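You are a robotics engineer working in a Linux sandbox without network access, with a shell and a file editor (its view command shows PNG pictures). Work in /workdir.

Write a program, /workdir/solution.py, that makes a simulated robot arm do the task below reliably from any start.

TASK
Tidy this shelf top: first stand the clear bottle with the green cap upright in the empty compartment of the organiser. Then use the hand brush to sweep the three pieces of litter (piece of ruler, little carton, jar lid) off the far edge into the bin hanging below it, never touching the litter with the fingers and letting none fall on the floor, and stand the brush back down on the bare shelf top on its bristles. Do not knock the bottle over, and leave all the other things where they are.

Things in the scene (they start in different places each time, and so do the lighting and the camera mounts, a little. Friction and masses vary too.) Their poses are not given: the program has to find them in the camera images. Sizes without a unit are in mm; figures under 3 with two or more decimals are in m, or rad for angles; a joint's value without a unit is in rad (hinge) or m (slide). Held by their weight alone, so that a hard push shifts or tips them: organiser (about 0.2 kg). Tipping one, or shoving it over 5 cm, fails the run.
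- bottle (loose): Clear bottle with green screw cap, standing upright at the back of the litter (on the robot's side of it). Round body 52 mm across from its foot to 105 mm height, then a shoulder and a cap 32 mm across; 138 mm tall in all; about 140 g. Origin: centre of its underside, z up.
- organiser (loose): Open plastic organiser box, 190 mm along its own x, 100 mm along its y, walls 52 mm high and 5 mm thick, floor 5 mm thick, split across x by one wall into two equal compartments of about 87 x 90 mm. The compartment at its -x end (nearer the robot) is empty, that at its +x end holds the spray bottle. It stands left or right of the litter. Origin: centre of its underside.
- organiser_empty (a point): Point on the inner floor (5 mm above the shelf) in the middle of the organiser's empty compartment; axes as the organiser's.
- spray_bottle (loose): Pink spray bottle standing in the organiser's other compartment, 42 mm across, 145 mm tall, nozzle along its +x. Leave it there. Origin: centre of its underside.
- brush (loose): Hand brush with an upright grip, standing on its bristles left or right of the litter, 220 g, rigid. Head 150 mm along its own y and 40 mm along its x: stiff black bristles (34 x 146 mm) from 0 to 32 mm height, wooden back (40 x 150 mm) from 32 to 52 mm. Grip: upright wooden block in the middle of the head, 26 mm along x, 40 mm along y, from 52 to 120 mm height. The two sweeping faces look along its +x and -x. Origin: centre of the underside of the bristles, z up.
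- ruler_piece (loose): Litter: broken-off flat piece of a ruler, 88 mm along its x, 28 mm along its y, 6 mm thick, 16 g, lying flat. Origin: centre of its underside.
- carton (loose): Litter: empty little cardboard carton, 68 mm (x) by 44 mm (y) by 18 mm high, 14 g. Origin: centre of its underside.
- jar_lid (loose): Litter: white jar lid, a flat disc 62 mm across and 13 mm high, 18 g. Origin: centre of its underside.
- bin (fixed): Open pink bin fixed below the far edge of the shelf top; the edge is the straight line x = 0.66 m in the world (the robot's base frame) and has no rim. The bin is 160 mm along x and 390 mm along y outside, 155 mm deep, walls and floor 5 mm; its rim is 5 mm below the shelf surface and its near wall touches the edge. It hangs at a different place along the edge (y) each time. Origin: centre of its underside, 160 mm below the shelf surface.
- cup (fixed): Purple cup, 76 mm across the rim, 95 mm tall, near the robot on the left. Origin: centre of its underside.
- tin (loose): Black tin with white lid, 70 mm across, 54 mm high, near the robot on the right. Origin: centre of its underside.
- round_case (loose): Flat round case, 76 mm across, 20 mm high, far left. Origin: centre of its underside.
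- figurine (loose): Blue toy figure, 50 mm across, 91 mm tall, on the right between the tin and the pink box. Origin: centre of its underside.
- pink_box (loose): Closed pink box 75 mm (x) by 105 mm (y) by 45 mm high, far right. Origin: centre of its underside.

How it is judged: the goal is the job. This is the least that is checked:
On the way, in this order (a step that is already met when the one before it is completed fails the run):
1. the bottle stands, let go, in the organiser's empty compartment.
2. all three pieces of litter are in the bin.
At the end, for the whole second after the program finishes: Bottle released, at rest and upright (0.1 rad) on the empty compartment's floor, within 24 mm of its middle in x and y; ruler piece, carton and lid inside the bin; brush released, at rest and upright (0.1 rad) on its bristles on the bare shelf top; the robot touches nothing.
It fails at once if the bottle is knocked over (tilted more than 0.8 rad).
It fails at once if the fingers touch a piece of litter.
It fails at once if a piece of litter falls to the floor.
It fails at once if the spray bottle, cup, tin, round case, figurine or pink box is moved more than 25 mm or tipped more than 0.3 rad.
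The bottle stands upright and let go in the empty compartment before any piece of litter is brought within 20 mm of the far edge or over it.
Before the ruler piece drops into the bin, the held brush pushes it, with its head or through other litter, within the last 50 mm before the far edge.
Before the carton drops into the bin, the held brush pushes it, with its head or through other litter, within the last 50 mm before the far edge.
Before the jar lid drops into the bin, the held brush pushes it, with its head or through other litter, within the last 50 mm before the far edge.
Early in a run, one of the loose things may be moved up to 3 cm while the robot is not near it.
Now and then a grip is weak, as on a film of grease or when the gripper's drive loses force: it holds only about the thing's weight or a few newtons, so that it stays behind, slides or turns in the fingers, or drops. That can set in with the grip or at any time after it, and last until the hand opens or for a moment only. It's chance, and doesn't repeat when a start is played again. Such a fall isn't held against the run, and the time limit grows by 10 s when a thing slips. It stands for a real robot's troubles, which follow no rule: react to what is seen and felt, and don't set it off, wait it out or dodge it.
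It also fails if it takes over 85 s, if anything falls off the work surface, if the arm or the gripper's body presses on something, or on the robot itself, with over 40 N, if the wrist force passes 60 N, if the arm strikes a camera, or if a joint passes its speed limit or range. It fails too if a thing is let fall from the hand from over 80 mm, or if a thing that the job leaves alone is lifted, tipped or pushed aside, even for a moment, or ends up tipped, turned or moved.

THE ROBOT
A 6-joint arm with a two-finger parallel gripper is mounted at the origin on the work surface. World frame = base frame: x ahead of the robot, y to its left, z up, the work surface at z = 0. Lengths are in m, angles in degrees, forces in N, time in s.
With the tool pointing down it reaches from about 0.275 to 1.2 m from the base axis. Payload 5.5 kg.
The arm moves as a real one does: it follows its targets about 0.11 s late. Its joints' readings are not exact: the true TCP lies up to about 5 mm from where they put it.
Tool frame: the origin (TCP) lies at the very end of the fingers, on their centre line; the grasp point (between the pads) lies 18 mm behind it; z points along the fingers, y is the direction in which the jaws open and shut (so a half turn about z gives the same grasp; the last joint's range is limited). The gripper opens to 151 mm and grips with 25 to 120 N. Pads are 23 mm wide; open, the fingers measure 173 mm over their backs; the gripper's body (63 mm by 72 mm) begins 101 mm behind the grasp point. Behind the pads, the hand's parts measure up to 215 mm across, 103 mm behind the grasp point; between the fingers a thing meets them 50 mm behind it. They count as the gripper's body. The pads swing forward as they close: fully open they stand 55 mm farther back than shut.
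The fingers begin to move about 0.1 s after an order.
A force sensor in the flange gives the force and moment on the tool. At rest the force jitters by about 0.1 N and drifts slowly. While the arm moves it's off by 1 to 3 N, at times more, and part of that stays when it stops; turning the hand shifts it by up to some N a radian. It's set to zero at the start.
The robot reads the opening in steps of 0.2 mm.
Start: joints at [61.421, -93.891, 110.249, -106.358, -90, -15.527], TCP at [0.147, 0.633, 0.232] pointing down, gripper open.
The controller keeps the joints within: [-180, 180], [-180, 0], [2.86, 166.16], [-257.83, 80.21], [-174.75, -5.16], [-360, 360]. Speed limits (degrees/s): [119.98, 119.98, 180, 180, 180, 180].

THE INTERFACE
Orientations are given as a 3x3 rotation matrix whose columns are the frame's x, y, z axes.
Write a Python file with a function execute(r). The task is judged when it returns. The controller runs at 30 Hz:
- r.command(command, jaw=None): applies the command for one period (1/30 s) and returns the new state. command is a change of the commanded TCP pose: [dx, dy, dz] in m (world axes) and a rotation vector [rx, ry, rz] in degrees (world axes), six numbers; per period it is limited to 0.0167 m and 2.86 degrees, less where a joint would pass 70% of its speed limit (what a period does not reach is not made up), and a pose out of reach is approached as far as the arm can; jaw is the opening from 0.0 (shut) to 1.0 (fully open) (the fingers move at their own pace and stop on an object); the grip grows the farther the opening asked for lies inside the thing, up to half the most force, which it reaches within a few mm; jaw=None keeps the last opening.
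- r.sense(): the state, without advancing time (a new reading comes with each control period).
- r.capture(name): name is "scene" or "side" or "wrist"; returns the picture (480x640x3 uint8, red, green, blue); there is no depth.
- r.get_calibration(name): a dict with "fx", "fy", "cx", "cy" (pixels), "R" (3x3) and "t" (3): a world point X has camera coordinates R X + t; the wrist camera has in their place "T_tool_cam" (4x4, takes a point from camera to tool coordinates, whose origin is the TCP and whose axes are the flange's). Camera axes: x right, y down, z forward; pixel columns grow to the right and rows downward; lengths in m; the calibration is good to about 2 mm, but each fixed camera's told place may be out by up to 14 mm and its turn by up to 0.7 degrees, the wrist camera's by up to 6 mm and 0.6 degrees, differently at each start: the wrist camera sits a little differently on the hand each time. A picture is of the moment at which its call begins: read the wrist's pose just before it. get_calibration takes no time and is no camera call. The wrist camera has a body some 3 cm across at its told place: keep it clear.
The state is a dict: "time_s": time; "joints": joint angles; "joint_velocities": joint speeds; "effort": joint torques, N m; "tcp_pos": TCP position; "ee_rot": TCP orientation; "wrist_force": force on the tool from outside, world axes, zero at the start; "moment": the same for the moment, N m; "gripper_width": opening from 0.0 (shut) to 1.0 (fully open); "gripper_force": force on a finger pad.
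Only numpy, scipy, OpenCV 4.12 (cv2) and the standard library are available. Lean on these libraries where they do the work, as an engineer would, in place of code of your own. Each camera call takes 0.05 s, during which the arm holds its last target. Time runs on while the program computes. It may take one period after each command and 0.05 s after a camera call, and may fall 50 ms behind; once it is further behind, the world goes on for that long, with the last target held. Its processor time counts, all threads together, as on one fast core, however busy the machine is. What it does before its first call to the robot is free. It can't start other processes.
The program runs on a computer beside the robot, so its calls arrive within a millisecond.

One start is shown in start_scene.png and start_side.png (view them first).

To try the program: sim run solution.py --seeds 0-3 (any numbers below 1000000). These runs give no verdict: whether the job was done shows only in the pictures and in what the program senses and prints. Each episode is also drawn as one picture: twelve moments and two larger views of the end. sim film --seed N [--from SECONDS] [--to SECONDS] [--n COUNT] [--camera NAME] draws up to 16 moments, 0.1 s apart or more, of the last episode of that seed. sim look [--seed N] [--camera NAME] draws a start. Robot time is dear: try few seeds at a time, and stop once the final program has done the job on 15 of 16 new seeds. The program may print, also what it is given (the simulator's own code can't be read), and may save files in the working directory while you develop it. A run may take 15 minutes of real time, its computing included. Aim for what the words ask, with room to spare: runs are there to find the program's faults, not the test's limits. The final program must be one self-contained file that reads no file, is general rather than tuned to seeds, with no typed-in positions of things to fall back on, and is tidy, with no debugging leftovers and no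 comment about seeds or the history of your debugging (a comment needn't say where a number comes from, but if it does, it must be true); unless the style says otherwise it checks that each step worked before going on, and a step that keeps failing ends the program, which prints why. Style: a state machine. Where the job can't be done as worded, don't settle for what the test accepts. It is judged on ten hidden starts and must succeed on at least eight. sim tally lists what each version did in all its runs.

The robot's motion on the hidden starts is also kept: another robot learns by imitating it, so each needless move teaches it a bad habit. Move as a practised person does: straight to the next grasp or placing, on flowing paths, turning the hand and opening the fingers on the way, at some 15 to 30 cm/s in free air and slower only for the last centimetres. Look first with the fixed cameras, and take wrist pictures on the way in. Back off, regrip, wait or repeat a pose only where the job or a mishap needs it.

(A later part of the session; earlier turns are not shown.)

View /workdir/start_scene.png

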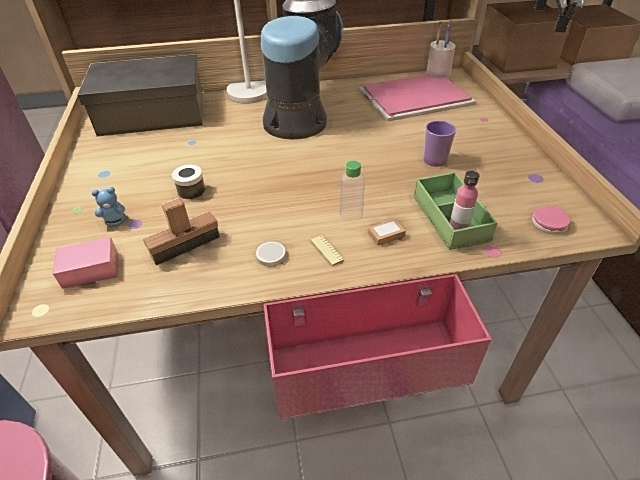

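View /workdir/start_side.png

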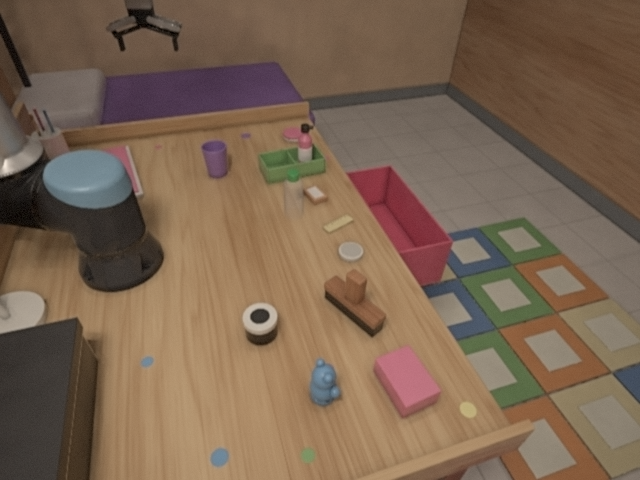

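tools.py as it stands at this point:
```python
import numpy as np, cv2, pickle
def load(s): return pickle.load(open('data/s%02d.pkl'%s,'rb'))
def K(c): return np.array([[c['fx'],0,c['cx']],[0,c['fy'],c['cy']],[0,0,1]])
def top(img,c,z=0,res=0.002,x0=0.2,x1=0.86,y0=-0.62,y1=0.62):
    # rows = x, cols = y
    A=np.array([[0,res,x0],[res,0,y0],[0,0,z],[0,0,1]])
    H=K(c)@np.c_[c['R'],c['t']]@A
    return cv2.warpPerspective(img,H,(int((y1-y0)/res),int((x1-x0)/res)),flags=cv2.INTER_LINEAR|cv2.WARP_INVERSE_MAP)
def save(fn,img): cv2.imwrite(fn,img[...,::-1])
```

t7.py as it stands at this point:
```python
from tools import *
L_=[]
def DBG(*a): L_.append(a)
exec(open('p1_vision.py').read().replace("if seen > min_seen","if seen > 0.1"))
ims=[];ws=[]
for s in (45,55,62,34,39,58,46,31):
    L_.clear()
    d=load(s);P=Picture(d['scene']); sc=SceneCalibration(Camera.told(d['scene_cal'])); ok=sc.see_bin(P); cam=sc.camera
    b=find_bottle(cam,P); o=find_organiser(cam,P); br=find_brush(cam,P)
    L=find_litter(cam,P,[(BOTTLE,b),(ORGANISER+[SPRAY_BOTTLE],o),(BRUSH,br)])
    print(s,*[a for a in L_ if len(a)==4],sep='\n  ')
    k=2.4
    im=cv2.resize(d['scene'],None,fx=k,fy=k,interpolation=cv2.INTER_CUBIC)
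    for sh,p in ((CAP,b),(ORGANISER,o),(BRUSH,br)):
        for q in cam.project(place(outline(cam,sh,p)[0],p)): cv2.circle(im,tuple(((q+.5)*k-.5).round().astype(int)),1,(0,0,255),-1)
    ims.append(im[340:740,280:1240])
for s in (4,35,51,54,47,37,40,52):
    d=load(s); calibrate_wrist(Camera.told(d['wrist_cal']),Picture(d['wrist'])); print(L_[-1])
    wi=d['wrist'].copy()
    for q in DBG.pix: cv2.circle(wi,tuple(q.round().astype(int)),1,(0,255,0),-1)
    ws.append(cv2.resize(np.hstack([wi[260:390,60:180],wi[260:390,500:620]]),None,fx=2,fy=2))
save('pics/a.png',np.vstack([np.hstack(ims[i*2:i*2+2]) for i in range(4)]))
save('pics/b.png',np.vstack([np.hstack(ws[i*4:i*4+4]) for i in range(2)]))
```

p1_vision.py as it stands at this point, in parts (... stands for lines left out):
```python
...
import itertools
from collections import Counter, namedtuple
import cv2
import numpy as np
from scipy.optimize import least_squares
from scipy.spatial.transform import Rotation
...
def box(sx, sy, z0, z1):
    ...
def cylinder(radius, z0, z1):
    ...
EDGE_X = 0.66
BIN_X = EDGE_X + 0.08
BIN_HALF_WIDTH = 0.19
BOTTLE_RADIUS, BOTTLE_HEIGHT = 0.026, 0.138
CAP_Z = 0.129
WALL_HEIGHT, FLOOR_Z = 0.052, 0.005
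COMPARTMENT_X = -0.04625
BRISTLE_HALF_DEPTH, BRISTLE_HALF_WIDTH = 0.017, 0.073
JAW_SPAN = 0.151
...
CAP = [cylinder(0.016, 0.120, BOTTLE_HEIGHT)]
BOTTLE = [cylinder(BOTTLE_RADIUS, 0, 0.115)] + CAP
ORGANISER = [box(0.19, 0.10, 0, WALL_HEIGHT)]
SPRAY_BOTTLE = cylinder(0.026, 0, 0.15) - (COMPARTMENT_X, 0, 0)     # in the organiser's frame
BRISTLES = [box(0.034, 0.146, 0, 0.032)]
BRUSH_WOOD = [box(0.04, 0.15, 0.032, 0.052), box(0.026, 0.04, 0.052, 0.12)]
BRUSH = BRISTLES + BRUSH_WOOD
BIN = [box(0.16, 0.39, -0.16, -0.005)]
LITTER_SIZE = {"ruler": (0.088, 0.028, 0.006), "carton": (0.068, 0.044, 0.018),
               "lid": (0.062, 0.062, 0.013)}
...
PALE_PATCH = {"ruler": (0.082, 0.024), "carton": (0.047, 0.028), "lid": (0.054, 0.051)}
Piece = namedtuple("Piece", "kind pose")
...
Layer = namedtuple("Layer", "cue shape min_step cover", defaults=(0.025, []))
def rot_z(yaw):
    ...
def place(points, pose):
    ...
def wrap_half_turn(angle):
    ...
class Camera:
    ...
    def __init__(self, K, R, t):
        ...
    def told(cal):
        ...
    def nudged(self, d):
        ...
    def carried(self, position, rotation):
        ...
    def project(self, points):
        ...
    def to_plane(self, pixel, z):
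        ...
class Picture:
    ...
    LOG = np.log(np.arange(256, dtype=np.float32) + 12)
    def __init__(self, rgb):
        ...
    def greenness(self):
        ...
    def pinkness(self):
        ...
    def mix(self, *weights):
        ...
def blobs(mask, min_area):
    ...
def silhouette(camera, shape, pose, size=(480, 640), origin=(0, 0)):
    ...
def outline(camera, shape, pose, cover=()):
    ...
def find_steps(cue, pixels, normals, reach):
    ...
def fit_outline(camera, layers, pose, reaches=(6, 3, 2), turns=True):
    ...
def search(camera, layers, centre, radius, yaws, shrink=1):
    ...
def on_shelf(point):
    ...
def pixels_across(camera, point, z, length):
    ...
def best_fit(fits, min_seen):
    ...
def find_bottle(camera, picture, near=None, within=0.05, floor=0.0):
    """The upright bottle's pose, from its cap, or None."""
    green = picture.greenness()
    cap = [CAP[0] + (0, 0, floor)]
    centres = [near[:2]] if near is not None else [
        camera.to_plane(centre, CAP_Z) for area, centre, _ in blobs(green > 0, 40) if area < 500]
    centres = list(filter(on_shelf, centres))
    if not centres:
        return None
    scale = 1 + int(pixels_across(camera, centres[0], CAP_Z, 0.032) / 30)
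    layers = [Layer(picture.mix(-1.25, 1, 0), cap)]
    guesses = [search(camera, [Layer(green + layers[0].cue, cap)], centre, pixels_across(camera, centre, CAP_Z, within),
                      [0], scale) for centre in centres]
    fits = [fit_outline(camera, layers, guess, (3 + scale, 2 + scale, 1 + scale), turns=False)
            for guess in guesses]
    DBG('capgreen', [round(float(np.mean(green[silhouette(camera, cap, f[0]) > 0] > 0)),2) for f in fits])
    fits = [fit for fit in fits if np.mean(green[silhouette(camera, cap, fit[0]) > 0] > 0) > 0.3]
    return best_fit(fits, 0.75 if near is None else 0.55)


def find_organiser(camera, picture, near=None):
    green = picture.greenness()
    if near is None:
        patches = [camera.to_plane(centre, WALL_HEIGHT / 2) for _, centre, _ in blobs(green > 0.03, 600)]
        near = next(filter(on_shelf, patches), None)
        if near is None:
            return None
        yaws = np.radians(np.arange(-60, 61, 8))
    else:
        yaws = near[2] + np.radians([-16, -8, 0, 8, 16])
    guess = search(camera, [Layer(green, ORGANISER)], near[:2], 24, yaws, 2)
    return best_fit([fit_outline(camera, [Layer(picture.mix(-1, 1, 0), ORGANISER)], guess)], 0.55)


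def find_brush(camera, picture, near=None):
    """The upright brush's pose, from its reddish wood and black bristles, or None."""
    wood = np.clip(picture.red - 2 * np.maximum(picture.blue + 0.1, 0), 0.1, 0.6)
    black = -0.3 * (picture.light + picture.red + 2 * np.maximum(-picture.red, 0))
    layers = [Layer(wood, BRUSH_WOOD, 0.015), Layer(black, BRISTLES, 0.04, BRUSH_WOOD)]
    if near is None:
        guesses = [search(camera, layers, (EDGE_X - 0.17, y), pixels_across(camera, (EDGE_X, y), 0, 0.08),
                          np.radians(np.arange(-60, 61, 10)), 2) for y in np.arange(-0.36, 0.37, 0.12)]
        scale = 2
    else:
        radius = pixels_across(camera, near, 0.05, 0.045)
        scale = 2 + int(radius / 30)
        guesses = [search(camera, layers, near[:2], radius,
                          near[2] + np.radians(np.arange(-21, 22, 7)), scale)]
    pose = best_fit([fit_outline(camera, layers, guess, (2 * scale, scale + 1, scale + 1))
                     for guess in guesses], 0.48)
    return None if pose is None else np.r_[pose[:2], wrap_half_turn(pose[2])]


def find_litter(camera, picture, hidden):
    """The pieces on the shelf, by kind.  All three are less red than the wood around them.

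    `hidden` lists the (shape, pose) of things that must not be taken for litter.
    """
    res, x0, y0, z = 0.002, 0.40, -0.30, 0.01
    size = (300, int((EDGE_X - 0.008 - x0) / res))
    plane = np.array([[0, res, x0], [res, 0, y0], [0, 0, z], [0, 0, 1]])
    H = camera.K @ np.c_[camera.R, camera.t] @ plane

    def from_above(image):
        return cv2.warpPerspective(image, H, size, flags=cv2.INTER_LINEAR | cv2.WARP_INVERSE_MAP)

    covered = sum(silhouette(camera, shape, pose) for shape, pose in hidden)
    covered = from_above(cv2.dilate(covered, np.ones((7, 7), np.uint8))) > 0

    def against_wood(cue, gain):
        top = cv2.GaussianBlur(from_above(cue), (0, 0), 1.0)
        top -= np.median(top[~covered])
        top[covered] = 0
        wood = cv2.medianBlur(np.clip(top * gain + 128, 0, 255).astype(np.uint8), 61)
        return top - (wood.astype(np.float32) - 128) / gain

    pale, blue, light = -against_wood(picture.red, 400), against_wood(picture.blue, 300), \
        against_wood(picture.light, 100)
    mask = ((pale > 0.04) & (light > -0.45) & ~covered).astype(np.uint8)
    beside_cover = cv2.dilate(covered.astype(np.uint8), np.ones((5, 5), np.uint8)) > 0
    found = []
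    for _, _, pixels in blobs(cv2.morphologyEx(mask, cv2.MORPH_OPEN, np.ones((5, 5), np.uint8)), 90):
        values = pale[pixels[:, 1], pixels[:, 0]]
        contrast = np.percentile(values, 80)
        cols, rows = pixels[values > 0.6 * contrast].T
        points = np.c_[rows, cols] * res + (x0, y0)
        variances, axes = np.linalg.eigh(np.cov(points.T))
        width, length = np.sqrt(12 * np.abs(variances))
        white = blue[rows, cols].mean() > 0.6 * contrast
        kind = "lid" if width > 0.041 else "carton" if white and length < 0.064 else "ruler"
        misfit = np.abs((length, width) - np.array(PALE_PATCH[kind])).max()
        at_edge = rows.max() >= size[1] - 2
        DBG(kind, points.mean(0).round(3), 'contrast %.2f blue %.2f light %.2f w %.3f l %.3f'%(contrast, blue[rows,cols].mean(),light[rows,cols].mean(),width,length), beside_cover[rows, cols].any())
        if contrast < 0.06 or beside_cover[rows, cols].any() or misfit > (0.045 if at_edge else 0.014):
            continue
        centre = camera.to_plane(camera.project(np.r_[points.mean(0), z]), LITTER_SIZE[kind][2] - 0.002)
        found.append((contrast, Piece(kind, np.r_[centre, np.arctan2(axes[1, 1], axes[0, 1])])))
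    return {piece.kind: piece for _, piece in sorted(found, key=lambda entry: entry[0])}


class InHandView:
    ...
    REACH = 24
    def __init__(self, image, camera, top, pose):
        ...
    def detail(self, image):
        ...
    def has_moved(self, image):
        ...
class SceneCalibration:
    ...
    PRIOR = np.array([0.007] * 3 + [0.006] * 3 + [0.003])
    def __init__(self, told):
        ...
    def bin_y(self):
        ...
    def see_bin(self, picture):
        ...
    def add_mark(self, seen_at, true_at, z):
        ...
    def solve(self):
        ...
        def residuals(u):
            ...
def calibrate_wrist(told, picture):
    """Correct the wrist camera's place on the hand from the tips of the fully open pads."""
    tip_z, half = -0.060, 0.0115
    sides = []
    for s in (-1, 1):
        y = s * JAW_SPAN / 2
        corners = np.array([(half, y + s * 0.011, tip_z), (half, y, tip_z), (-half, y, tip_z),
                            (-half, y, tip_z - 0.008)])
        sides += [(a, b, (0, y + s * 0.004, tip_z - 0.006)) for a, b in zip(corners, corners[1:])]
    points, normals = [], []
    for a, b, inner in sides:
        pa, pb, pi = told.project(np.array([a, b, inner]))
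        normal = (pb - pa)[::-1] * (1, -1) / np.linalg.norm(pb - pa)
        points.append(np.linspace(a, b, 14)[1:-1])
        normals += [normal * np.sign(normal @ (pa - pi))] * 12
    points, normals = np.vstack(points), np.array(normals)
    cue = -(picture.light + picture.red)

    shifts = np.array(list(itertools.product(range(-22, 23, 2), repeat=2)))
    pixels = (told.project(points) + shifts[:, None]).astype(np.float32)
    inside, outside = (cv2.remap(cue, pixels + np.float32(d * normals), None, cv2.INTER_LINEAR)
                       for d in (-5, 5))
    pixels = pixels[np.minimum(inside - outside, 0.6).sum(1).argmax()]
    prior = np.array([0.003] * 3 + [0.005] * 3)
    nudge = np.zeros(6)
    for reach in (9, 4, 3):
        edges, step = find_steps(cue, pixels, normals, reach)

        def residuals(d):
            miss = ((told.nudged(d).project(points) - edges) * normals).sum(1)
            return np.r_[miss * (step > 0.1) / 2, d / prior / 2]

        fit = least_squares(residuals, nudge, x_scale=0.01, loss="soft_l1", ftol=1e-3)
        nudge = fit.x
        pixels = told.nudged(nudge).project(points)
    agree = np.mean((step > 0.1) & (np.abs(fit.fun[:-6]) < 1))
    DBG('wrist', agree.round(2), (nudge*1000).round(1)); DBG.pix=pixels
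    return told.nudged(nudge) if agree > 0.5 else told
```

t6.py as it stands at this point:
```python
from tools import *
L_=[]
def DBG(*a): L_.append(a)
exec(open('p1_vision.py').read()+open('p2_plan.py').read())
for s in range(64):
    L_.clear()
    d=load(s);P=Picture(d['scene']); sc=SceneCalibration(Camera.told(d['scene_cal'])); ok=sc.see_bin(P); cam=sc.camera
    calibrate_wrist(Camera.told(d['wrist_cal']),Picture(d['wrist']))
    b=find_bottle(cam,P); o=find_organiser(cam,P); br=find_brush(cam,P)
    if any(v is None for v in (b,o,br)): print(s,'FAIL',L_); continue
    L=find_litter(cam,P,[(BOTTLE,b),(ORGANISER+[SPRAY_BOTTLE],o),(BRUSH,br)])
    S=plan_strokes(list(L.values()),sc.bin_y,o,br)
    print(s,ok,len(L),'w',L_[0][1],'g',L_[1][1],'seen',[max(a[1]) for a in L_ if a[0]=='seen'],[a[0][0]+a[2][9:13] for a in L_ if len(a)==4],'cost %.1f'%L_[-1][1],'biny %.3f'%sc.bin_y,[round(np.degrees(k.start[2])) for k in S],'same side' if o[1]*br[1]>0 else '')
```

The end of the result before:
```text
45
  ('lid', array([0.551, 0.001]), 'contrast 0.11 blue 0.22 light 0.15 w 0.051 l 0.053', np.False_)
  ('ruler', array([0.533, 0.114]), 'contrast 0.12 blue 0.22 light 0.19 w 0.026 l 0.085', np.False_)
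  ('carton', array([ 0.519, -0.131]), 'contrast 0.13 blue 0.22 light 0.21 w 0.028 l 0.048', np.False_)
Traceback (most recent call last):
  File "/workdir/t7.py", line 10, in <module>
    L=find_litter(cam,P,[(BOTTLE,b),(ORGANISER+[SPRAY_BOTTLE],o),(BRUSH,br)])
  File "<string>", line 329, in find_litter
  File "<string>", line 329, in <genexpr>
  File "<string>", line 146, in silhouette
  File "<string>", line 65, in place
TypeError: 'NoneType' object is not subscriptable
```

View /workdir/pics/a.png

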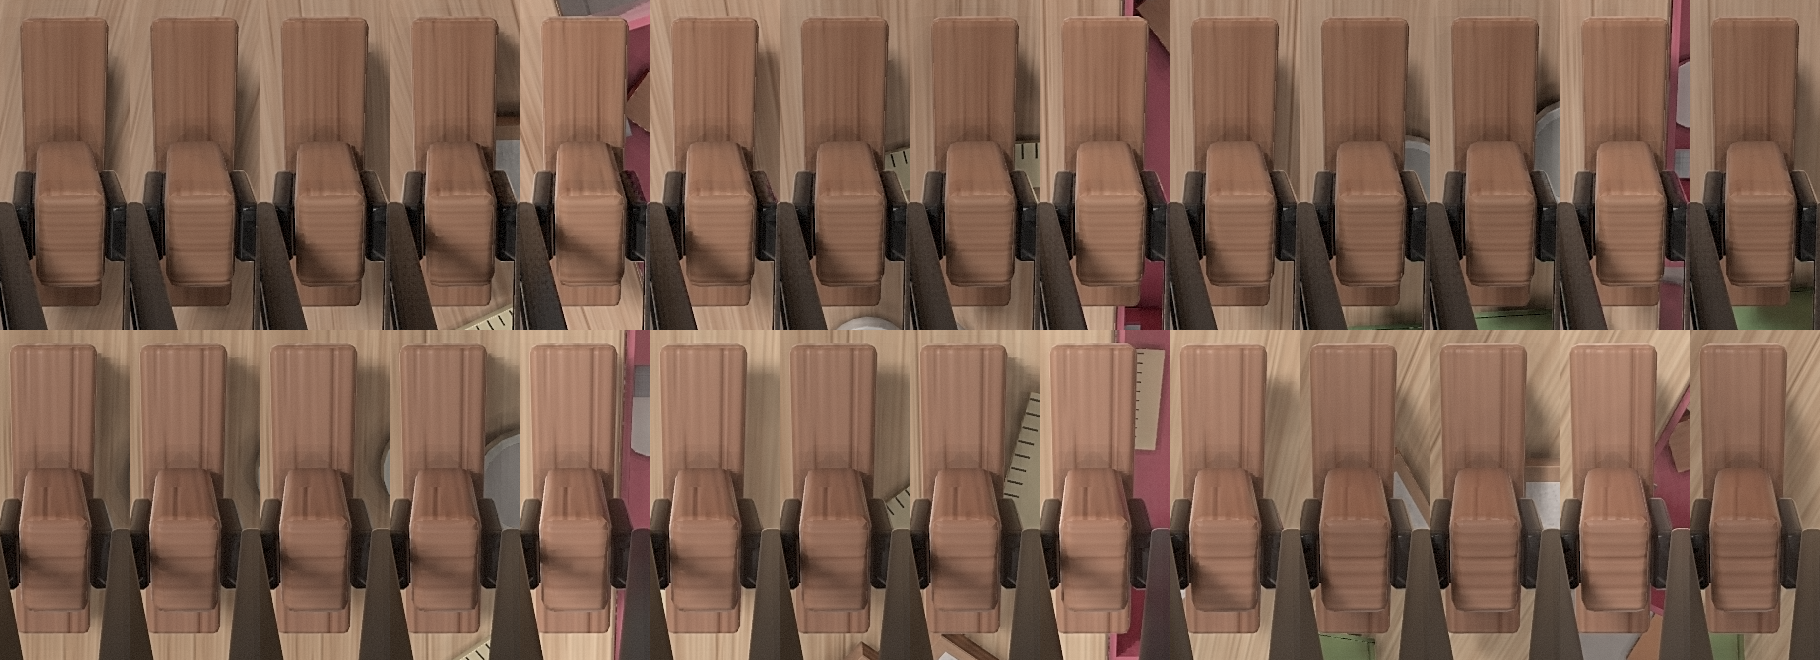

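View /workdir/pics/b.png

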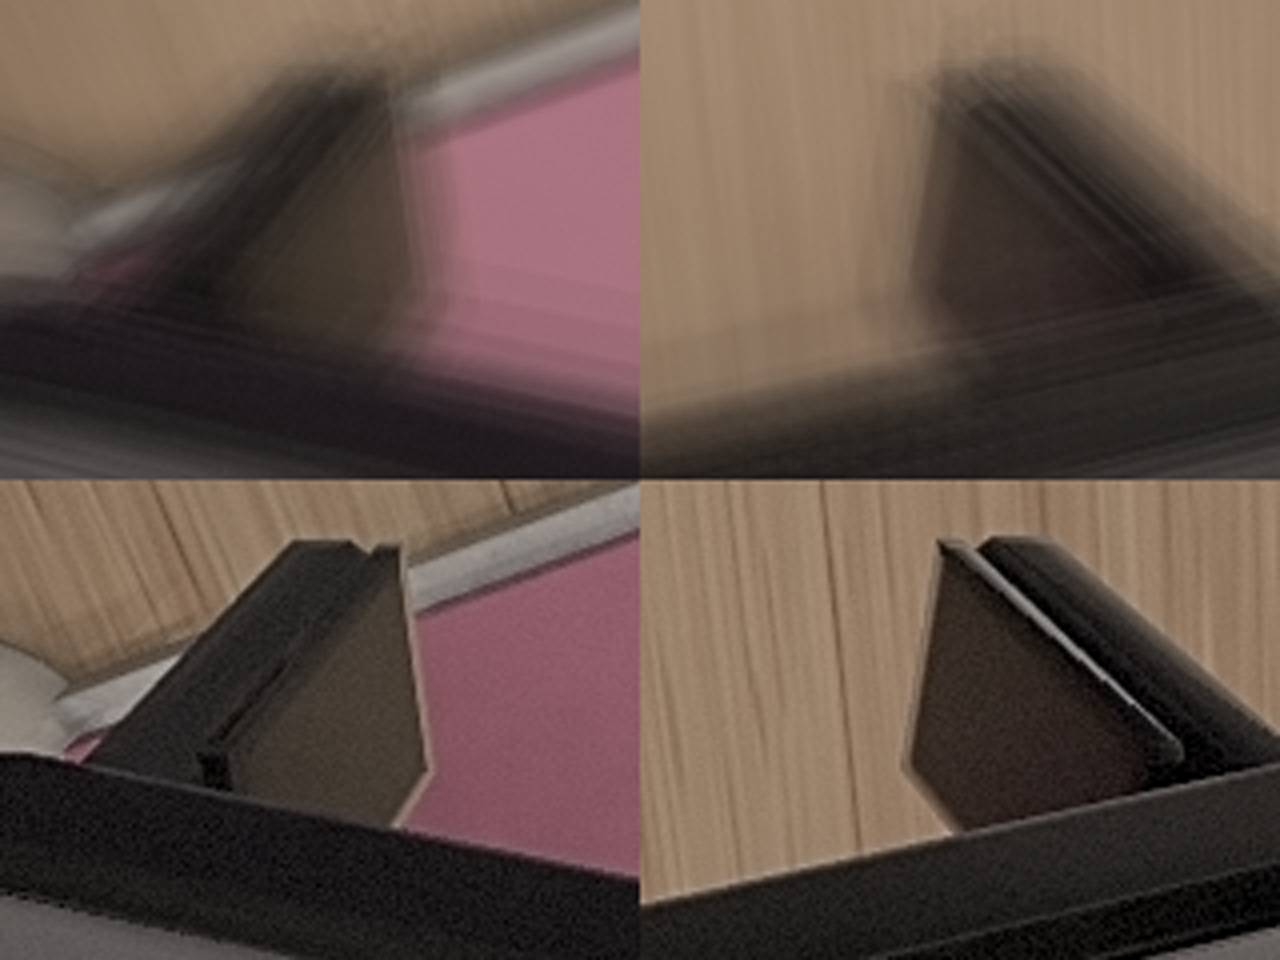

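```bash
cd /workdir; python3 - <<'E'
s=open('p1_vision.py').read()
a=s.index("def find_organiser"); b=s.index("def find_brush")
s=s[:a]+'''def search_shelf(camera, layers):
    """A best guess for each stretch of the shelf."""
    return [search(camera, layers, (EDGE_X - 0.16, y), pixels_across(camera, (EDGE_X, y), 0, 0.08),
                   np.radians(np.arange(-60, 61, 10)), 2) for y in np.arange(-0.36, 0.37, 0.12)]


def find_organiser(camera, picture, near=None):
    coarse, fine = [Layer(picture.greenness(), ORGANISER)], [Layer(picture.mix(-1, 1, 0), ORGANISER, 0.018)]
    guesses = search_shelf(camera, coarse) if near is None else [
        search(camera, coarse, near[:2], 24, near[2] + np.radians([-16, -8, 0, 8, 16]), 2)]
    return best_fit([fit_outline(camera, fine, guess) for guess in guesses], 0.55)


'''+s[b:]
a=s.index("        guesses = [search(camera, layers, (EDGE_X - 0.17"); b=s.index("        scale = 2\n")
s=s[:a]+"        guesses = search_shelf(camera, layers)\n"+s[b:]
open('p1_vision.py','w').write(s)
E
rm pics/a.png pics/b.png; python3 t7.py
```

View /workdir/pics/a.png

View /workdir/pics/b.png

```text
45
  ('lid', array([0.551, 0.001]), 'contrast 0.11 blue 0.22 light 0.15 w 0.051 l 0.053', np.False_)
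  ('ruler', array([0.533, 0.114]), 'contrast 0.12 blue 0.22 light 0.19 w 0.026 l 0.085', np.False_)
  ('carton', array([ 0.519, -0.131]), 'contrast 0.13 blue 0.22 light 0.21 w 0.028 l 0.048', np.False_)
55
  ('lid', array([ 0.536, -0.002]), 'contrast 0.13 blue 0.17 light 0.18 w 0.053 l 0.054', np.False_)
  ('ruler', array([ 0.549, -0.128]), 'contrast 0.11 blue 0.02 light 0.18 w 0.025 l 0.084', np.False_)
  ('carton', array([0.529, 0.128]), 'contrast 0.14 blue 0.18 light 0.23 w 0.028 l 0.048', np.False_)
62
  ('lid', array([ 0.557, -0.129]), 'contrast 0.12 blue 0.13 light 0.15 w 0.051 l 0.054', np.False_)
  ('ruler', array([0.537, 0.123]), 'contrast 0.14 blue 0.06 light 0.20 w 0.026 l 0.084', np.False_)
  ('carton', array([0.521, 0.001]), 'contrast 0.15 blue 0.14 light 0.24 w 0.028 l 0.050', np.False_)
  ('ruler', array([0.613, 0.009]), 'contrast 0.05 blue 0.02 light 0.11 w 0.013 l 0.042', np.False_)
34
  ('lid', array([0.548, 0.106]), 'contrast 0.13 blue 0.17 light 0.09 w 0.051 l 0.057', np.False_)
  ('ruler', array([ 0.531, -0.132]), 'contrast 0.10 blue 0.01 light 0.14 w 0.024 l 0.082', np.True_)
  ('carton', array([0.528, 0.002]), 'contrast 0.15 blue 0.17 light 0.24 w 0.028 l 0.048', np.False_)
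39
  ('lid', array([ 0.559, -0.125]), 'contrast 0.13 blue 0.16 light 0.16 w 0.052 l 0.056', np.False_)
  ('ruler', array([0.539, 0.12 ]), 'contrast 0.12 blue -0.00 light 0.20 w 0.025 l 0.083', np.True_)
  ('carton', array([0.549, 0.012]), 'contrast 0.15 blue 0.17 light 0.27 w 0.028 l 0.046', np.False_)
58
  ('lid', array([0.526, 0.114]), 'contrast 0.10 blue 0.17 light 0.01 w 0.050 l 0.054', np.True_)
  ('ruler', array([0.536, 0.001]), 'contrast 0.06 blue 0.04 light 0.14 w 0.024 l 0.080', np.False_)
  ('carton', array([ 0.536, -0.141]), 'contrast 0.11 blue 0.17 light 0.19 w 0.025 l 0.043', np.False_)
46
  ('lid', array([0.524, 0.13 ]), 'contrast 0.07 blue 0.18 light 0.08 w 0.051 l 0.052', np.False_)
  ('ruler', array([ 0.543, -0.116]), 'contrast 0.08 blue 0.01 light 0.12 w 0.022 l 0.077', np.False_)
  ('carton', array([0.542, 0.002]), 'contrast 0.08 blue 0.19 light 0.12 w 0.025 l 0.045', np.False_)
31
  ('lid', array([0.551, 0.007]), 'contrast 0.11 blue 0.18 light 0.10 w 0.050 l 0.053', np.False_)
  ('ruler', array([ 0.565, -0.129]), 'contrast 0.09 blue 0.07 light 0.15 w 0.023 l 0.083', np.False_)
  ('carton', array([0.544, 0.124]), 'contrast 0.14 blue 0.22 light 0.24 w 0.028 l 0.047', np.False_)
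  ('carton', array([ 0.445, -0.196]), 'contrast 0.06 blue 0.06 light 0.11 w 0.022 l 0.023', np.True_)
('wrist', np.float64(0.4), array([ 1.5,  3.8,  1.7,  2. , -6.2, -7.4]))
('wrist', np.float64(0.46), array([  0.1,  -0.8,   0.3,   0.1,  -7.8, -11.1]))
('wrist', np.float64(0.38), array([-1.2,  4.2,  2.4,  2.7,  3.7,  1.7]))
('wrist', np.float64(0.49), array([0.9, 2.8, 1.2, 2. , 5. , 5.2]))
('wrist', np.float64(0.53), array([ 0.9,  4. ,  0.8,  2.9, -5.7, -1.6]))
('wrist', np.float64(0.58), array([ 1.8,  1.2, -0.1,  1.4, -6.2,  0.3]))
('wrist', np.float64(0.58), array([  4.3,   1.7,   0.5,   2. , -11.1,  -8.4]))
('wrist', np.float64(0.71), array([ 0. , -1.6, -5.1,  0.5,  4.3,  3.3]))
```

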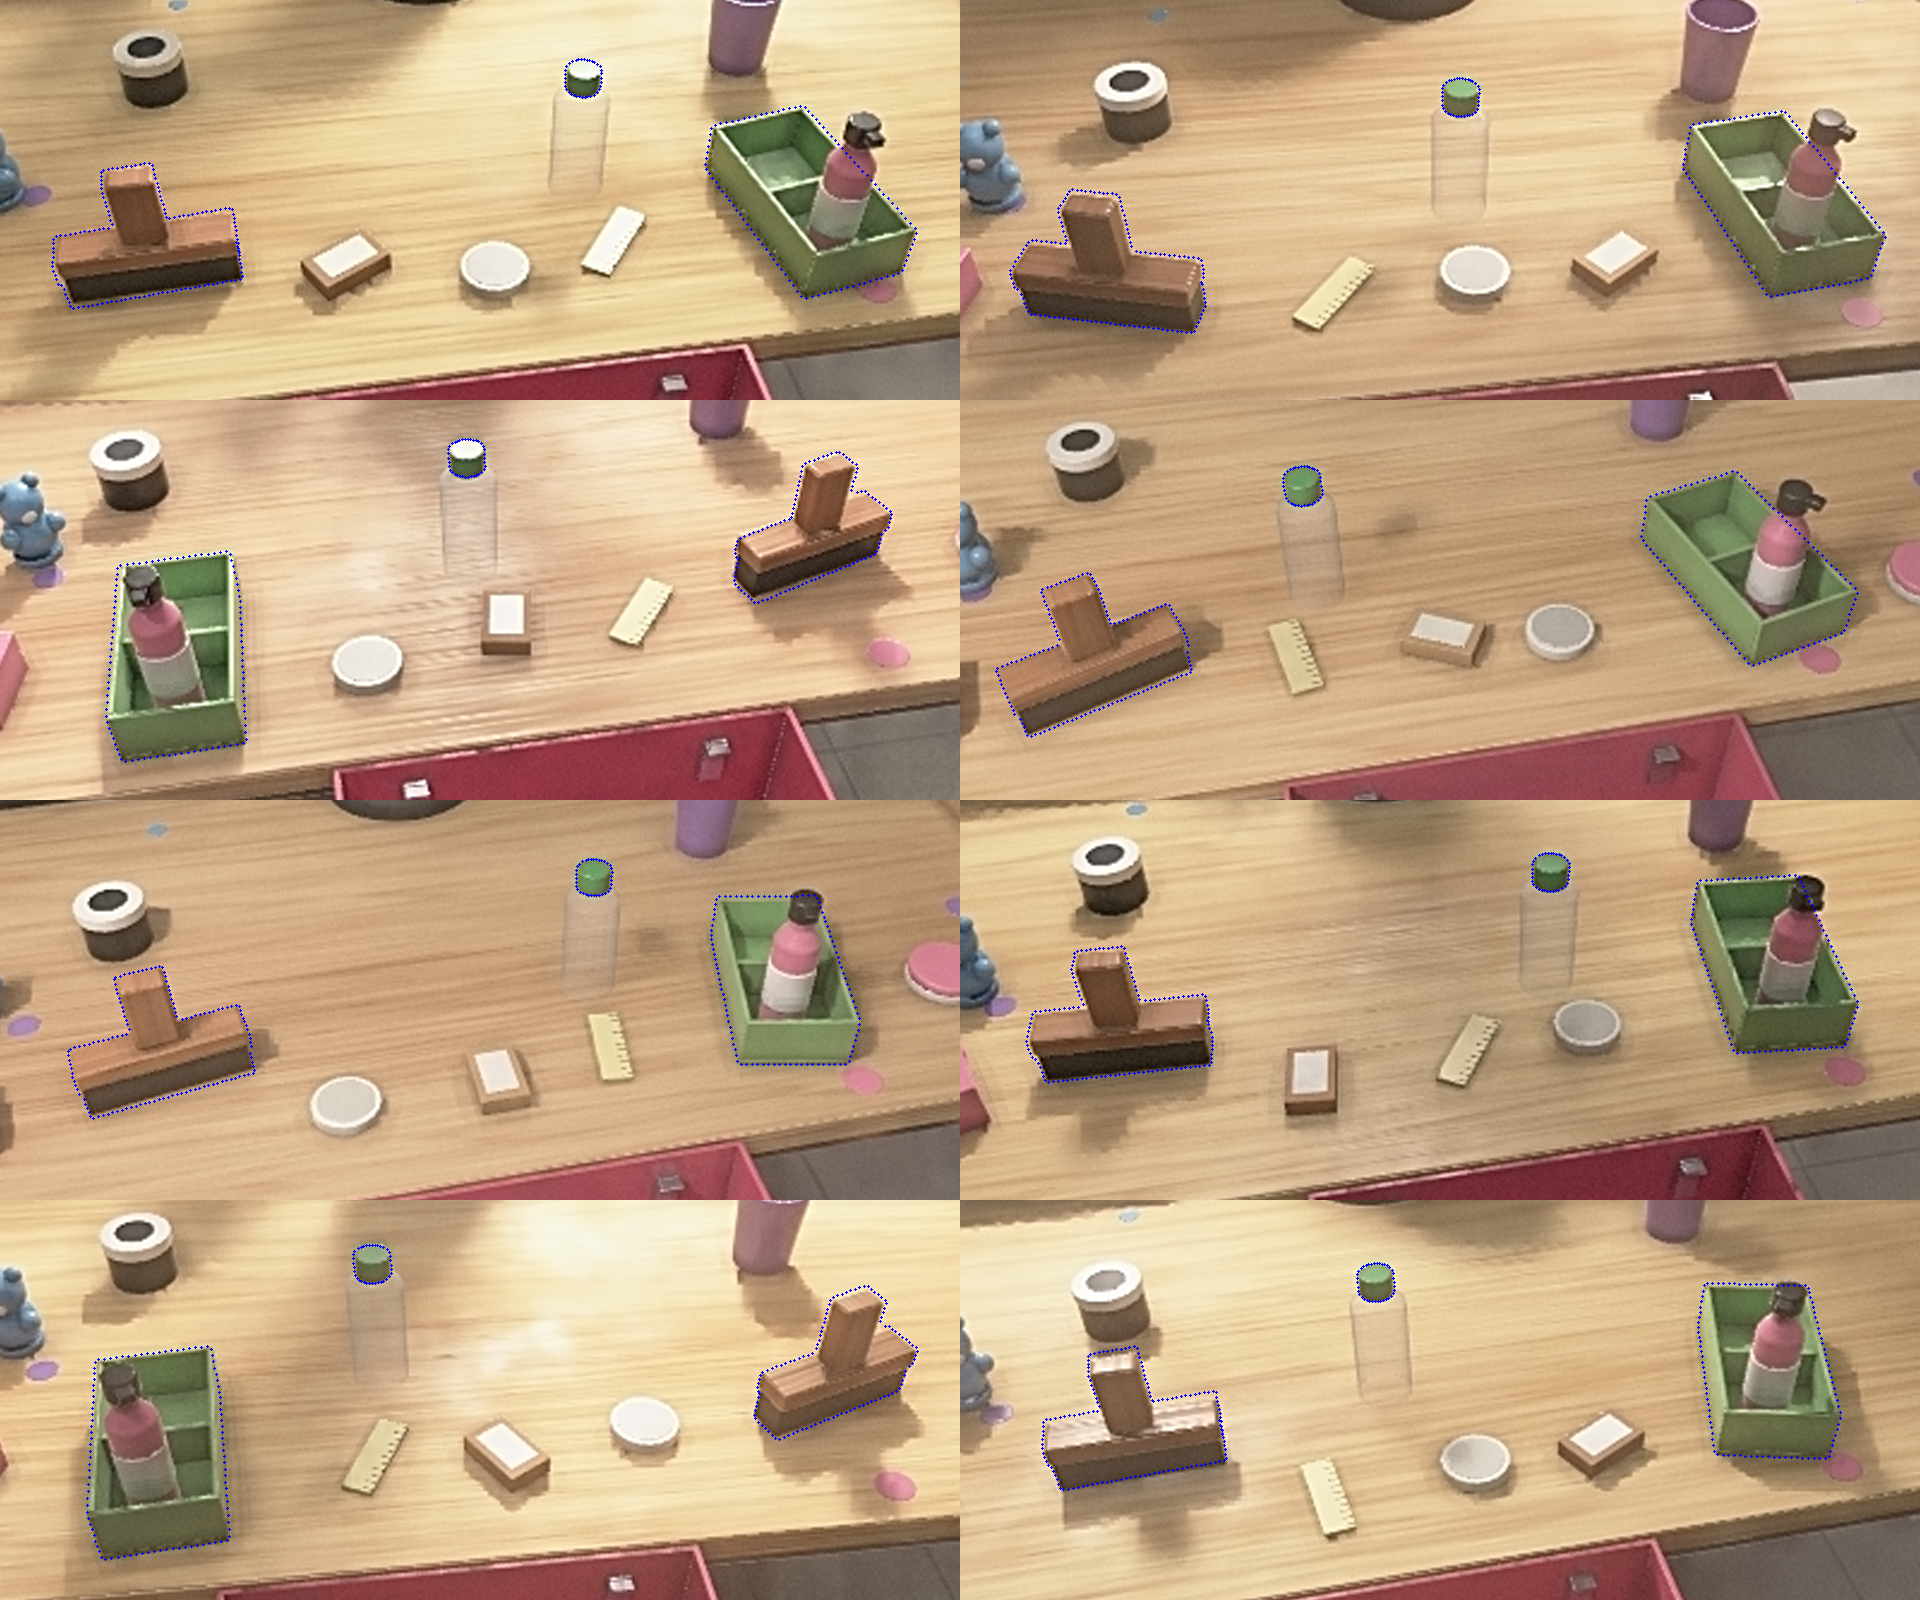

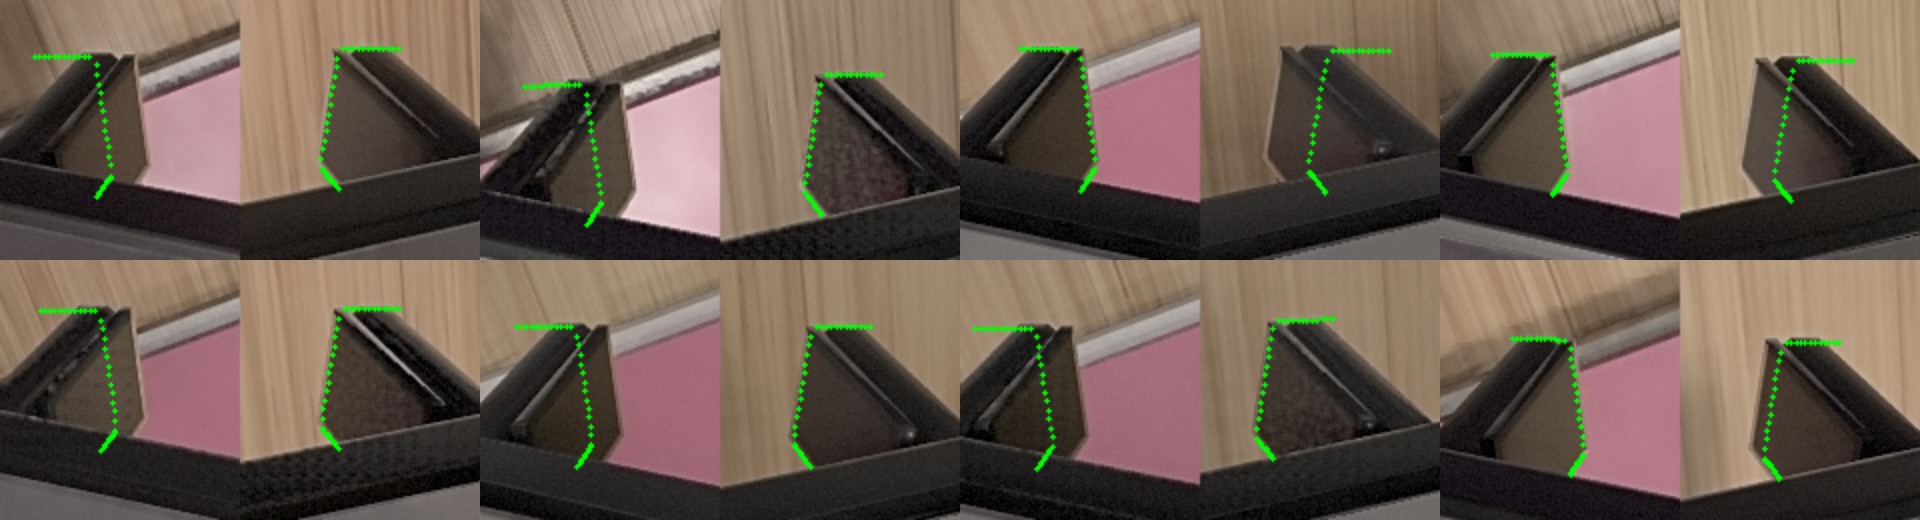

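```bash
cd /workdir; python3 - <<'E'
def sub(s,a,b):
    assert a in s, a
    return s.replace(a,b)
s=open('p1_vision.py').read()
a=s.index("    DBG('capgreen'"); b=s.index("def search_shelf")
s=s[:a]+'''
    def is_green_spot(pose):
        inside = silhouette(camera, cap, pose)
        near_by, around = (cv2.dilate(inside, np.ones((n, n), np.uint8)) for n in (7, 13))
        DBG('capgreen', inside.any() and [round(float(np.mean(green[m > 0] > 0)),2) for m in (inside, around-near_by)])
        return inside.any() and np.mean(green[inside > 0] > 0) > 0.25 and np.mean(green[around > near_by] > 0) < 0.2

    return best_fit([fit for fit in fits if is_green_spot(fit[0])], 0.45)


'''+s[b:]
s=sub(s,"mask = ((pale > 0.04)","mask = ((pale > 0.032)")
s=sub(s,'''        if contrast < 0.06 or beside_cover[rows, cols].any() or misfit > (0.045 if at_edge else 0.014):
            continue''','''        whole = contrast > 0.045 and misfit < (0.006 if beside_cover[rows, cols].any() else 0.013)
        overhanging = contrast > 0.07 and rows.max() >= size[1] - 2 and misfit < 0.045
        if not (whole or overhanging):
            continue''').replace("        at_edge = rows.max() >= size[1] - 2\n","")
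s=sub(s,"tip_z, half = -0.060, 0.0115","tip_z, half = -0.055, 0.0115")
s=sub(s,'''    shifts = np.array(list(itertools.product(range(-22, 23, 2), repeat=2)))
    pixels = (told.project(points) + shifts[:, None]).astype(np.float32)
''','''    shifts = np.array(list(itertools.product(np.linspace(-0.01, 0.01, 21), repeat=3)))
    pixels = told.project(points + shifts[:, None]).astype(np.float32)
''')
s=sub(s,"for d in (-5, 5))","for d in (-4, 4))")
open('p1_vision.py','w').write(s)
E
cat > t6.py <<'E'
from tools import *
import time
L_=[]
def DBG(*a): L_.append(a)
exec(open('p1_vision.py').read()+open('p2_plan.py').read())
N=[]
for s in range(64):
    L_.clear(); t0=time.process_time()
    d=load(s);P=Picture(d['scene']); sc=SceneCalibration(Camera.told(d['scene_cal'])); ok=sc.see_bin(P); cam=sc.camera
    calibrate_wrist(Camera.told(d['wrist_cal']),Picture(d['wrist'])); N.append(np.r_[L_[0][1],L_[0][2]])
    b=find_bottle(cam,P); o=find_organiser(cam,P); br=find_brush(cam,P)
    if any(v is None for v in (b,o,br)): print(s,'FAIL',L_); continue
    H=[(BOTTLE,b),(ORGANISER+[SPRAY_BOTTLE],o),(BRUSH,br)]
    L=find_litter(cam,P,H); t0=time.process_time()-t0
    msg=(s,len(L),'w',L_[0][1],'g',[a[1] for a in L_ if a[0]=='capgreen'],'seen',[max(a[1]) for a in L_ if a[0]=='seen'],[a[0][0]+a[2][9:13] for a in L_ if len(a)==4])
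    L2=find_litter(Camera.told(d['side_cal']),Picture(d['side']),H)
    print(*msg,'side',{k[0]:((p.pose-L[k].pose)[:2]*1e3).round().astype(int).tolist() if k in L else '?' for k,p in L2.items()})
N=np.array(N); np.set_printoptions(precision=2,suppress=True); print(N.mean(0),N.std(0),N.min(0),N.max(0),t0)
E
OMP_NUM_THREADS=1 python3 t6.py
```

```text
0 3 w 0.94 g [[0.64, 0.0]] seen [1.0, 0.98, 0.82] ['l0.15', 'r0.11', 'c0.16'] side {'r': [-5, -2], 'c': [-4, -1], 'l': [-7, -3]}
1 3 w 0.92 g [[0.8, 0.0]] seen [1.0, 1.0, 0.75] ['l0.11', 'r0.09', 'c0.13'] side {'r': [0, -15], 'l': [0, -20], 'c': [1, -13]}
2 3 w 0.92 g [[0.75, 0.0]] seen [1.0, 0.9, 0.88] ['l0.15', 'r0.13', 'c0.18', 'r0.04'] side {'r': [16, 8], 'l': [11, 4], 'c': [15, 5]}
3 3 w 0.92 g [[0.85, 0.0]] seen [1.0, 0.89, 0.83] ['l0.12', 'r0.08', 'c0.13'] side {'c': [5, -7], 'l': [2, -7]}
4 3 w 0.88 g [[0.73, 0.1], [0.66, 0.0]] seen [1.0, 0.91, 0.77] ['l0.12', 'r0.09', 'c0.14'] side {'r': [-7, -4], 'c': [-6, -4], 'l': [-8, -7]}
5 3 w 0.86 g [[0.83, 0.0]] seen [1.0, 0.9, 0.75] ['l0.09', 'r0.10', 'c0.11'] side {'r': [1, 14], 'c': [3, 18], 'l': [-2, 18]}
6 3 w 0.93 g [[0.63, 0.0]] seen [0.89, 1.0, 0.83] ['l0.12', 'r0.09', 'c0.14'] side {'c': [10, 17], 'l': [7, 15]}
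7 3 w 0.92 g [[0.74, 0.0], [0.93, 0.34]] seen [1.0, 0.72, 0.91] ['l0.16', 'r0.11', 'c0.16'] side {'r': [-4, 6], 'l': [-9, 6], 'c': [-2, 7]}
8 3 w 0.92 g [[0.74, 0.0]] seen [1.0, 0.88, 0.61] ['l0.10', 'r0.10', 'c0.15'] side {'r': [-3, -15], 'c': [-2, -15], 'l': [-5, -17]}
9 3 w 0.94 g [[0.8, 0.0]] seen [1.0, 1.0, 0.67] ['l0.11', 'r0.11', 'c0.19', 'r0.05', 'r0.04'] side {'r': [-10, 1], 'l': [-11, -1], 'c': [-8, 0]}
10 3 w 0.94 g [[0.43, 0.0]] seen [1.0, 1.0, 0.65] ['l0.13', 'r0.11', 'c0.12'] side {'r': [-2, 12], 'c': [-2, 15], 'l': [-3, 15]}
11 3 w 0.92 g [[0.73, 0.0]] seen [1.0, 0.9, 0.78] ['l0.10', 'r0.09', 'c0.10'] side {'r': [1, 25], 'l': [5, 18], 'c': [11, 21]}
12 3 w 0.94 g [[0.89, 0.0]] seen [1.0, 1.0, 0.97] ['l0.15', 'r0.13', 'c0.16'] side {'r': [-14, 9], 'c': [103, -406]}
13 3 w 0.9 g [[0.82, 0.0]] seen [1.0, 0.91, 0.81] ['l0.14', 'r0.13', 'c0.14'] side {'r': [-4, 0], 'c': [-4, 2], 'l': [-6, 0]}
14 3 w 0.93 g [[0.9, 0.0]] seen [1.0, 0.9, 0.97] ['l0.12', 'r0.11', 'c0.14'] side {'r': [-6, -13], 'l': [-9, -15], 'c': [-5, -15]}
15 3 w 0.94 g [[0.89, 0.0]] seen [1.0, 0.91, 0.76] ['l0.14', 'r0.12', 'c0.16'] side {'r': [-3, -1], 'c': [-1, -1], 'l': [-6, -4]}
16 3 w 0.97 g [[0.81, 0.0]] seen [1.0, 0.89, 0.63] ['l0.13', 'r0.11', 'c0.16'] side {'r': [9, -14], 'c': [7, -11]}
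17 3 w 0.92 g [[0.86, 0.0]] seen [1.0, 0.9, 0.81] ['l0.14', 'r0.11', 'c0.16', 'r0.04'] side {'r': [113, 37], 'l': [-10, -5], 'c': [-7, -2]}
18 3 w 0.94 g [[0.72, 0.0]] seen [0.92, 0.96, 0.77] ['l0.12', 'r0.10', 'c0.10'] side {'r': [-1, 13], 'c': [4, 21], 'l': [-1, 15]}
19 3 w 0.96 g [[0.87, 0.0]] seen [1.0, 0.91, 0.79] ['l0.16', 'r0.13', 'c0.17'] side {'r': [7, -1], 'c': [8, 2]}
20 3 w 0.92 g [[0.85, 0.0], [0.08, 0.01]] seen [1.0, 0.87, 0.79] ['l0.12', 'r0.11', 'c0.15'] side {'c': [-1, -4], 'l': [-2, -7]}
21 3 w 0.93 g [[0.81, 0.0]] seen [1.0, 0.85, 0.88] ['l0.15', 'r0.12', 'c0.18'] side {'r': [114, 213], 'c': [-10, -8], 'l': [-13, -13]}
22 3 w 0.92 g [[0.87, 0.0]] seen [1.0, 0.88, 0.86] ['l0.10', 'r0.08', 'c0.14'] side {'r': [-1, 1], 'l': [-1, 5], 'c': [3, 5]}
23 3 w 0.94 g [[0.89, 0.0]] seen [1.0, 0.92, 0.76] ['l0.12', 'r0.10', 'c0.15'] side {'r': [-14, -12], 'l': [-19, -13], 'c': [-14, -10]}
24 3 w 0.86 g [[0.87, 0.0]] seen [1.0, 0.92, 0.98] ['l0.12', 'r0.08', 'c0.14'] side {'c': [-2, -17]}
25 3 w 0.96 g [[0.84, 0.0]] seen [1.0, 0.9, 0.9] ['l0.16', 'r0.12', 'c0.14'] side {'r': [8, 18], 'c': [11, 22], 'l': [7, 15]}
26 3 w 0.93 g [[0.72, 0.0]] seen [1.0, 0.9, 0.67] ['l0.14', 'r0.11', 'c0.14'] side {'r': [-4, -10], 'l': [-4, -10], 'c': [0, -7]}
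27 3 w 0.92 g [[0.95, 0.0]] seen [1.0, 0.79, 0.93] ['l0.14', 'r0.11', 'c0.15'] side {'r': [-8, -11], 'c': [-3, -12], 'l': [-9, -13]}
28 3 w 0.92 g [[0.85, 0.0]] seen [1.0, 0.92, 0.88] ['l0.12', 'r0.07', 'c0.14'] side {'r': [-4, -22], 'c': [-2, -17], 'l': [-7, -18]}
29 3 w 0.93 g [[0.8, 0.0]] seen [1.0, 0.89, 0.98] ['l0.13', 'r0.11', 'c0.17'] side {'r': [-4, 7]}
30 3 w 0.96 g [[0.82, 0.0]] seen [1.0, 0.93, 0.91] ['l0.13', 'r0.11', 'c0.15'] side {'r': [4, -4], 'c': [3, -3], 'l': [0, -6]}
31 3 w 0.89 g [[0.63, 0.0]] seen [1.0, 0.98, 0.74] ['l0.11', 'r0.09', 'c0.14', 'c0.05', 'c0.04'] side {'r': [-16, 1], 'c': [-14, 1], 'l': [-18, -2]}
32 3 w 0.88 g [[0.87, 0.0]] seen [1.0, 1.0, 0.78] ['l0.11', 'r0.09', 'c0.14'] side {'r': [9, 19], 'c': [9, 23], 'l': [8, 16]}
33 3 w 0.89 g [[0.68, 0.0]] seen [1.0, 1.0, 0.97] ['l0.14', 'r0.11', 'c0.14', 'r0.05'] side {'r': [-5, -8], 'c': [-3, -6], 'l': [-6, -10]}
34 3 w 0.94 g [[0.82, 0.0]] seen [1.0, 0.92, 0.99] ['l0.13', 'r0.10', 'c0.15'] side {'r': [7, 8], 'l': [6, 5], 'c': [10, 9]}
35 3 w 0.9 g [[0.75, 0.0]] seen [0.95, 0.74, 0.86] ['l0.12', 'r0.09', 'c0.15', 'r0.04', 'c0.04', 'c0.04', 'c0.04'] side {'r': [96, 330], 'c': [-11, -3], 'l': [-14, -5]}
36 3 w 0.92 g [[0.9, 0.0]] seen [1.0, 0.78, 0.94] ['l0.15', 'r0.11', 'c0.17'] side {'c': [0, 2], 'l': [-4, -2]}
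37 3 w 0.93 g [[0.67, 0.0]] seen [1.0, 0.99, 0.66] ['l0.11', 'r0.09', 'c0.12'] side {'r': [-5, -4], 'l': [-9, -7], 'c': [-2, -3]}
38 3 w 0.97 g [[0.91, 0.0]] seen [1.0, 1.0, 0.84] ['l0.14', 'r0.12', 'c0.17'] side {'r': [13, 25], 'c': [14, 33], 'l': [8, 27]}
39 3 w 0.92 g [[0.84, 0.0]] seen [1.0, 0.96, 0.98] ['l0.13', 'r0.12', 'c0.15'] side {'r': [6, -18], 'c': [8, -14]}
40 3 w 0.93 g [[0.8, 0.0]] seen [1.0, 0.88, 0.75] ['l0.14', 'r0.11', 'c0.15'] side {'r': [17, 8], 'c': [21, 11], 'l': [15, 4]}
41 3 w 0.92 g [[0.91, 0.0]] seen [1.0, 0.78, 0.97] ['l0.16', 'r0.13', 'c0.16'] side {'c': [2, 1], 'l': [-2, -2]}
42 3 w 0.94 g [[0.94, 0.0]] seen [1.0, 0.91, 0.9] ['l0.14', 'r0.10', 'c0.15'] side {'r': [15, 25], 'l': [10, 28], 'c': [17, 24]}
43 3 w 0.89 g [[0.49, 0.0]] seen [1.0, 1.0, 0.79] ['l0.14', 'r0.10', 'c0.13', 'r0.05'] side {'r': [10, -19], 'c': [13, -21], 'l': [7, -20]}
44 3 w 0.92 g [[0.83, 0.0]] seen [1.0, 0.81, 0.84] ['l0.11', 'r0.09', 'c0.15'] side {'r': [2, -5], 'c': [-2, -5], 'l': [-4, -8]}
45 3 w 0.94 g [[0.72, 0.0]] seen [0.75, 0.9, 0.75] ['l0.11', 'r0.12', 'c0.13', 'c0.04'] side {'l': [-10, 13], 'c': [-7, 16]}
46 3 w 0.94 g [[0.53, 0.0], [0.14, 0.0]] seen [1.0, 0.95, 0.68] ['l0.07', 'r0.08', 'c0.08', 'c0.04', 'r0.06'] side {'r': [2, 19], 'l': [5, 17], 'c': [6, 19]}
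47 3 w 0.85 g [[0.85, 0.0]] seen [1.0, 0.84, 0.93] ['l0.13', 'r0.09', 'c0.14'] side {'r': [-2, 6], 'c': [1, 8], 'l': [-6, 3]}
48 3 w 0.85 g [[0.89, 0.0]] seen [1.0, 0.9, 0.91] ['l0.11', 'r0.10', 'c0.14'] side {'r': [-2, 29], 'c': [-1, 32], 'l': [-2, 26]}
49 3 w 0.88 g [[0.9, 0.0]] seen [1.0, 1.0, 0.83] ['l0.13', 'r0.12', 'c0.14'] side {'r': [12, -2], 'l': [11, 3], 'c': [14, 2]}
50 3 w 0.94 g [[0.66, 0.0]] seen [1.0, 0.91, 0.73] ['l0.09', 'r0.07', 'c0.12'] side {'r': [119, 234], 'c': [-7, -22], 'l': [-10, -22]}
51 3 w 0.9 g [[0.73, 0.02], [0.61, 0.0]] seen [1.0, 0.89, 0.79] ['l0.12', 'r0.08', 'c0.15'] side {'r': [-10, 8], 'c': [-8, 10], 'l': [-11, 8]}
52 3 w 0.93 g [[0.86, 0.0], [0.15, 0.02], [0.07, 0.01], [0.14, 0.0]] seen [1.0, 0.83, 0.87] ['l0.12', 'r0.10', 'c0.15', 'r0.04', 'r0.04'] side {'r': [18, -3], 'c': [20, -2], 'l': [15, -7]}
53 3 w 0.92 g [[0.93, 0.0]] seen [1.0, 0.92, 0.85] ['l0.14', 'r0.13', 'c0.15'] side {'r': [11, 1], 'l': [7, -4], 'c': [9, -1]}
54 3 w 0.94 g [[0.87, 0.0]] seen [1.0, 0.92, 0.84] ['l0.12', 'r0.13', 'c0.13', 'c0.05', 'r0.04'] side {'r': [-3, 2], 'c': [1, 0], 'l': [-4, -2]}
55 3 w 0.93 g [[0.74, 0.07], [0.54, 0.0]] seen [1.0, 0.91, 0.63] ['l0.13', 'r0.11', 'c0.14', 'r0.05', 'r0.05'] side {'r': [0, 22], 'c': [1, 26], 'l': [-2, 21]}
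56 3 w 0.9 g [[0.72, 0.0]] seen [1.0, 1.0, 0.96] ['l0.13', 'r0.12', 'c0.13', 'r0.04', 'r0.05', 'r0.05'] side {'r': [-2, -5], 'c': [6, -5], 'l': [1, -8]}
57 3 w 0.93 g [[0.79, 0.0]] seen [1.0, 0.85, 0.85] ['l0.13', 'r0.13', 'c0.16', 'r0.06'] side {'r': [10, 5], 'l': [8, 9], 'c': [13, 8]}
58 3 w 0.92 g [[0.82, 0.0]] seen [1.0, 0.84, 0.82] ['l0.10', 'r0.06', 'c0.11'] side {'r': [7, 8], 'l': [1, 7], 'c': [8, 11]}
59 3 w 0.88 g [[0.92, 0.0]] seen [1.0, 0.9, 0.87] ['l0.14', 'r0.11', 'c0.14'] side {'r': [9, 14], 'c': [12, 15], 'l': [9, 13]}
60 3 w 0.86 g [[0.59, 0.0], [0.99, 0.2]] seen [1.0, 0.99, 0.72] ['l0.12', 'r0.10', 'c0.12'] side {'c': [-5, 1], 'l': [-8, -2]}
61 3 w 0.94 g [[0.87, 0.0]] seen [1.0, 0.92, 0.96] ['l0.13', 'r0.12', 'c0.15'] side {'r': [-3, -19], 'c': [1, -17], 'l': [-5, -21]}
62 3 w 0.94 g [[0.57, 0.0]] seen [0.61, 0.9, 0.77] ['l0.12', 'r0.14', 'c0.15', 'r0.05', 'c0.04'] side {'r': [118, 98], 'c': [-9, -11], 'l': [-12, -10]}
63 3 w 0.92 g [[0.88, 0.0]] seen [1.0, 0.87, 0.83] ['l0.14', 'r0.11', 'c0.15'] side {'r': [-4, 18], 'l': [-10, 11], 'c': [110, -280]}
[ 0.92 -0.23 -0.47  2.58  0.76 -0.05  0.04] [0.03 2.   2.64 2.68 1.04 1.6  4.  ] [ 0.85 -4.9  -5.1  -2.9  -1.   -4.3  -8.2 ] [0.97 4.4  4.8  7.6  2.8  3.9  7.5 ] 0.2528563229999996
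```

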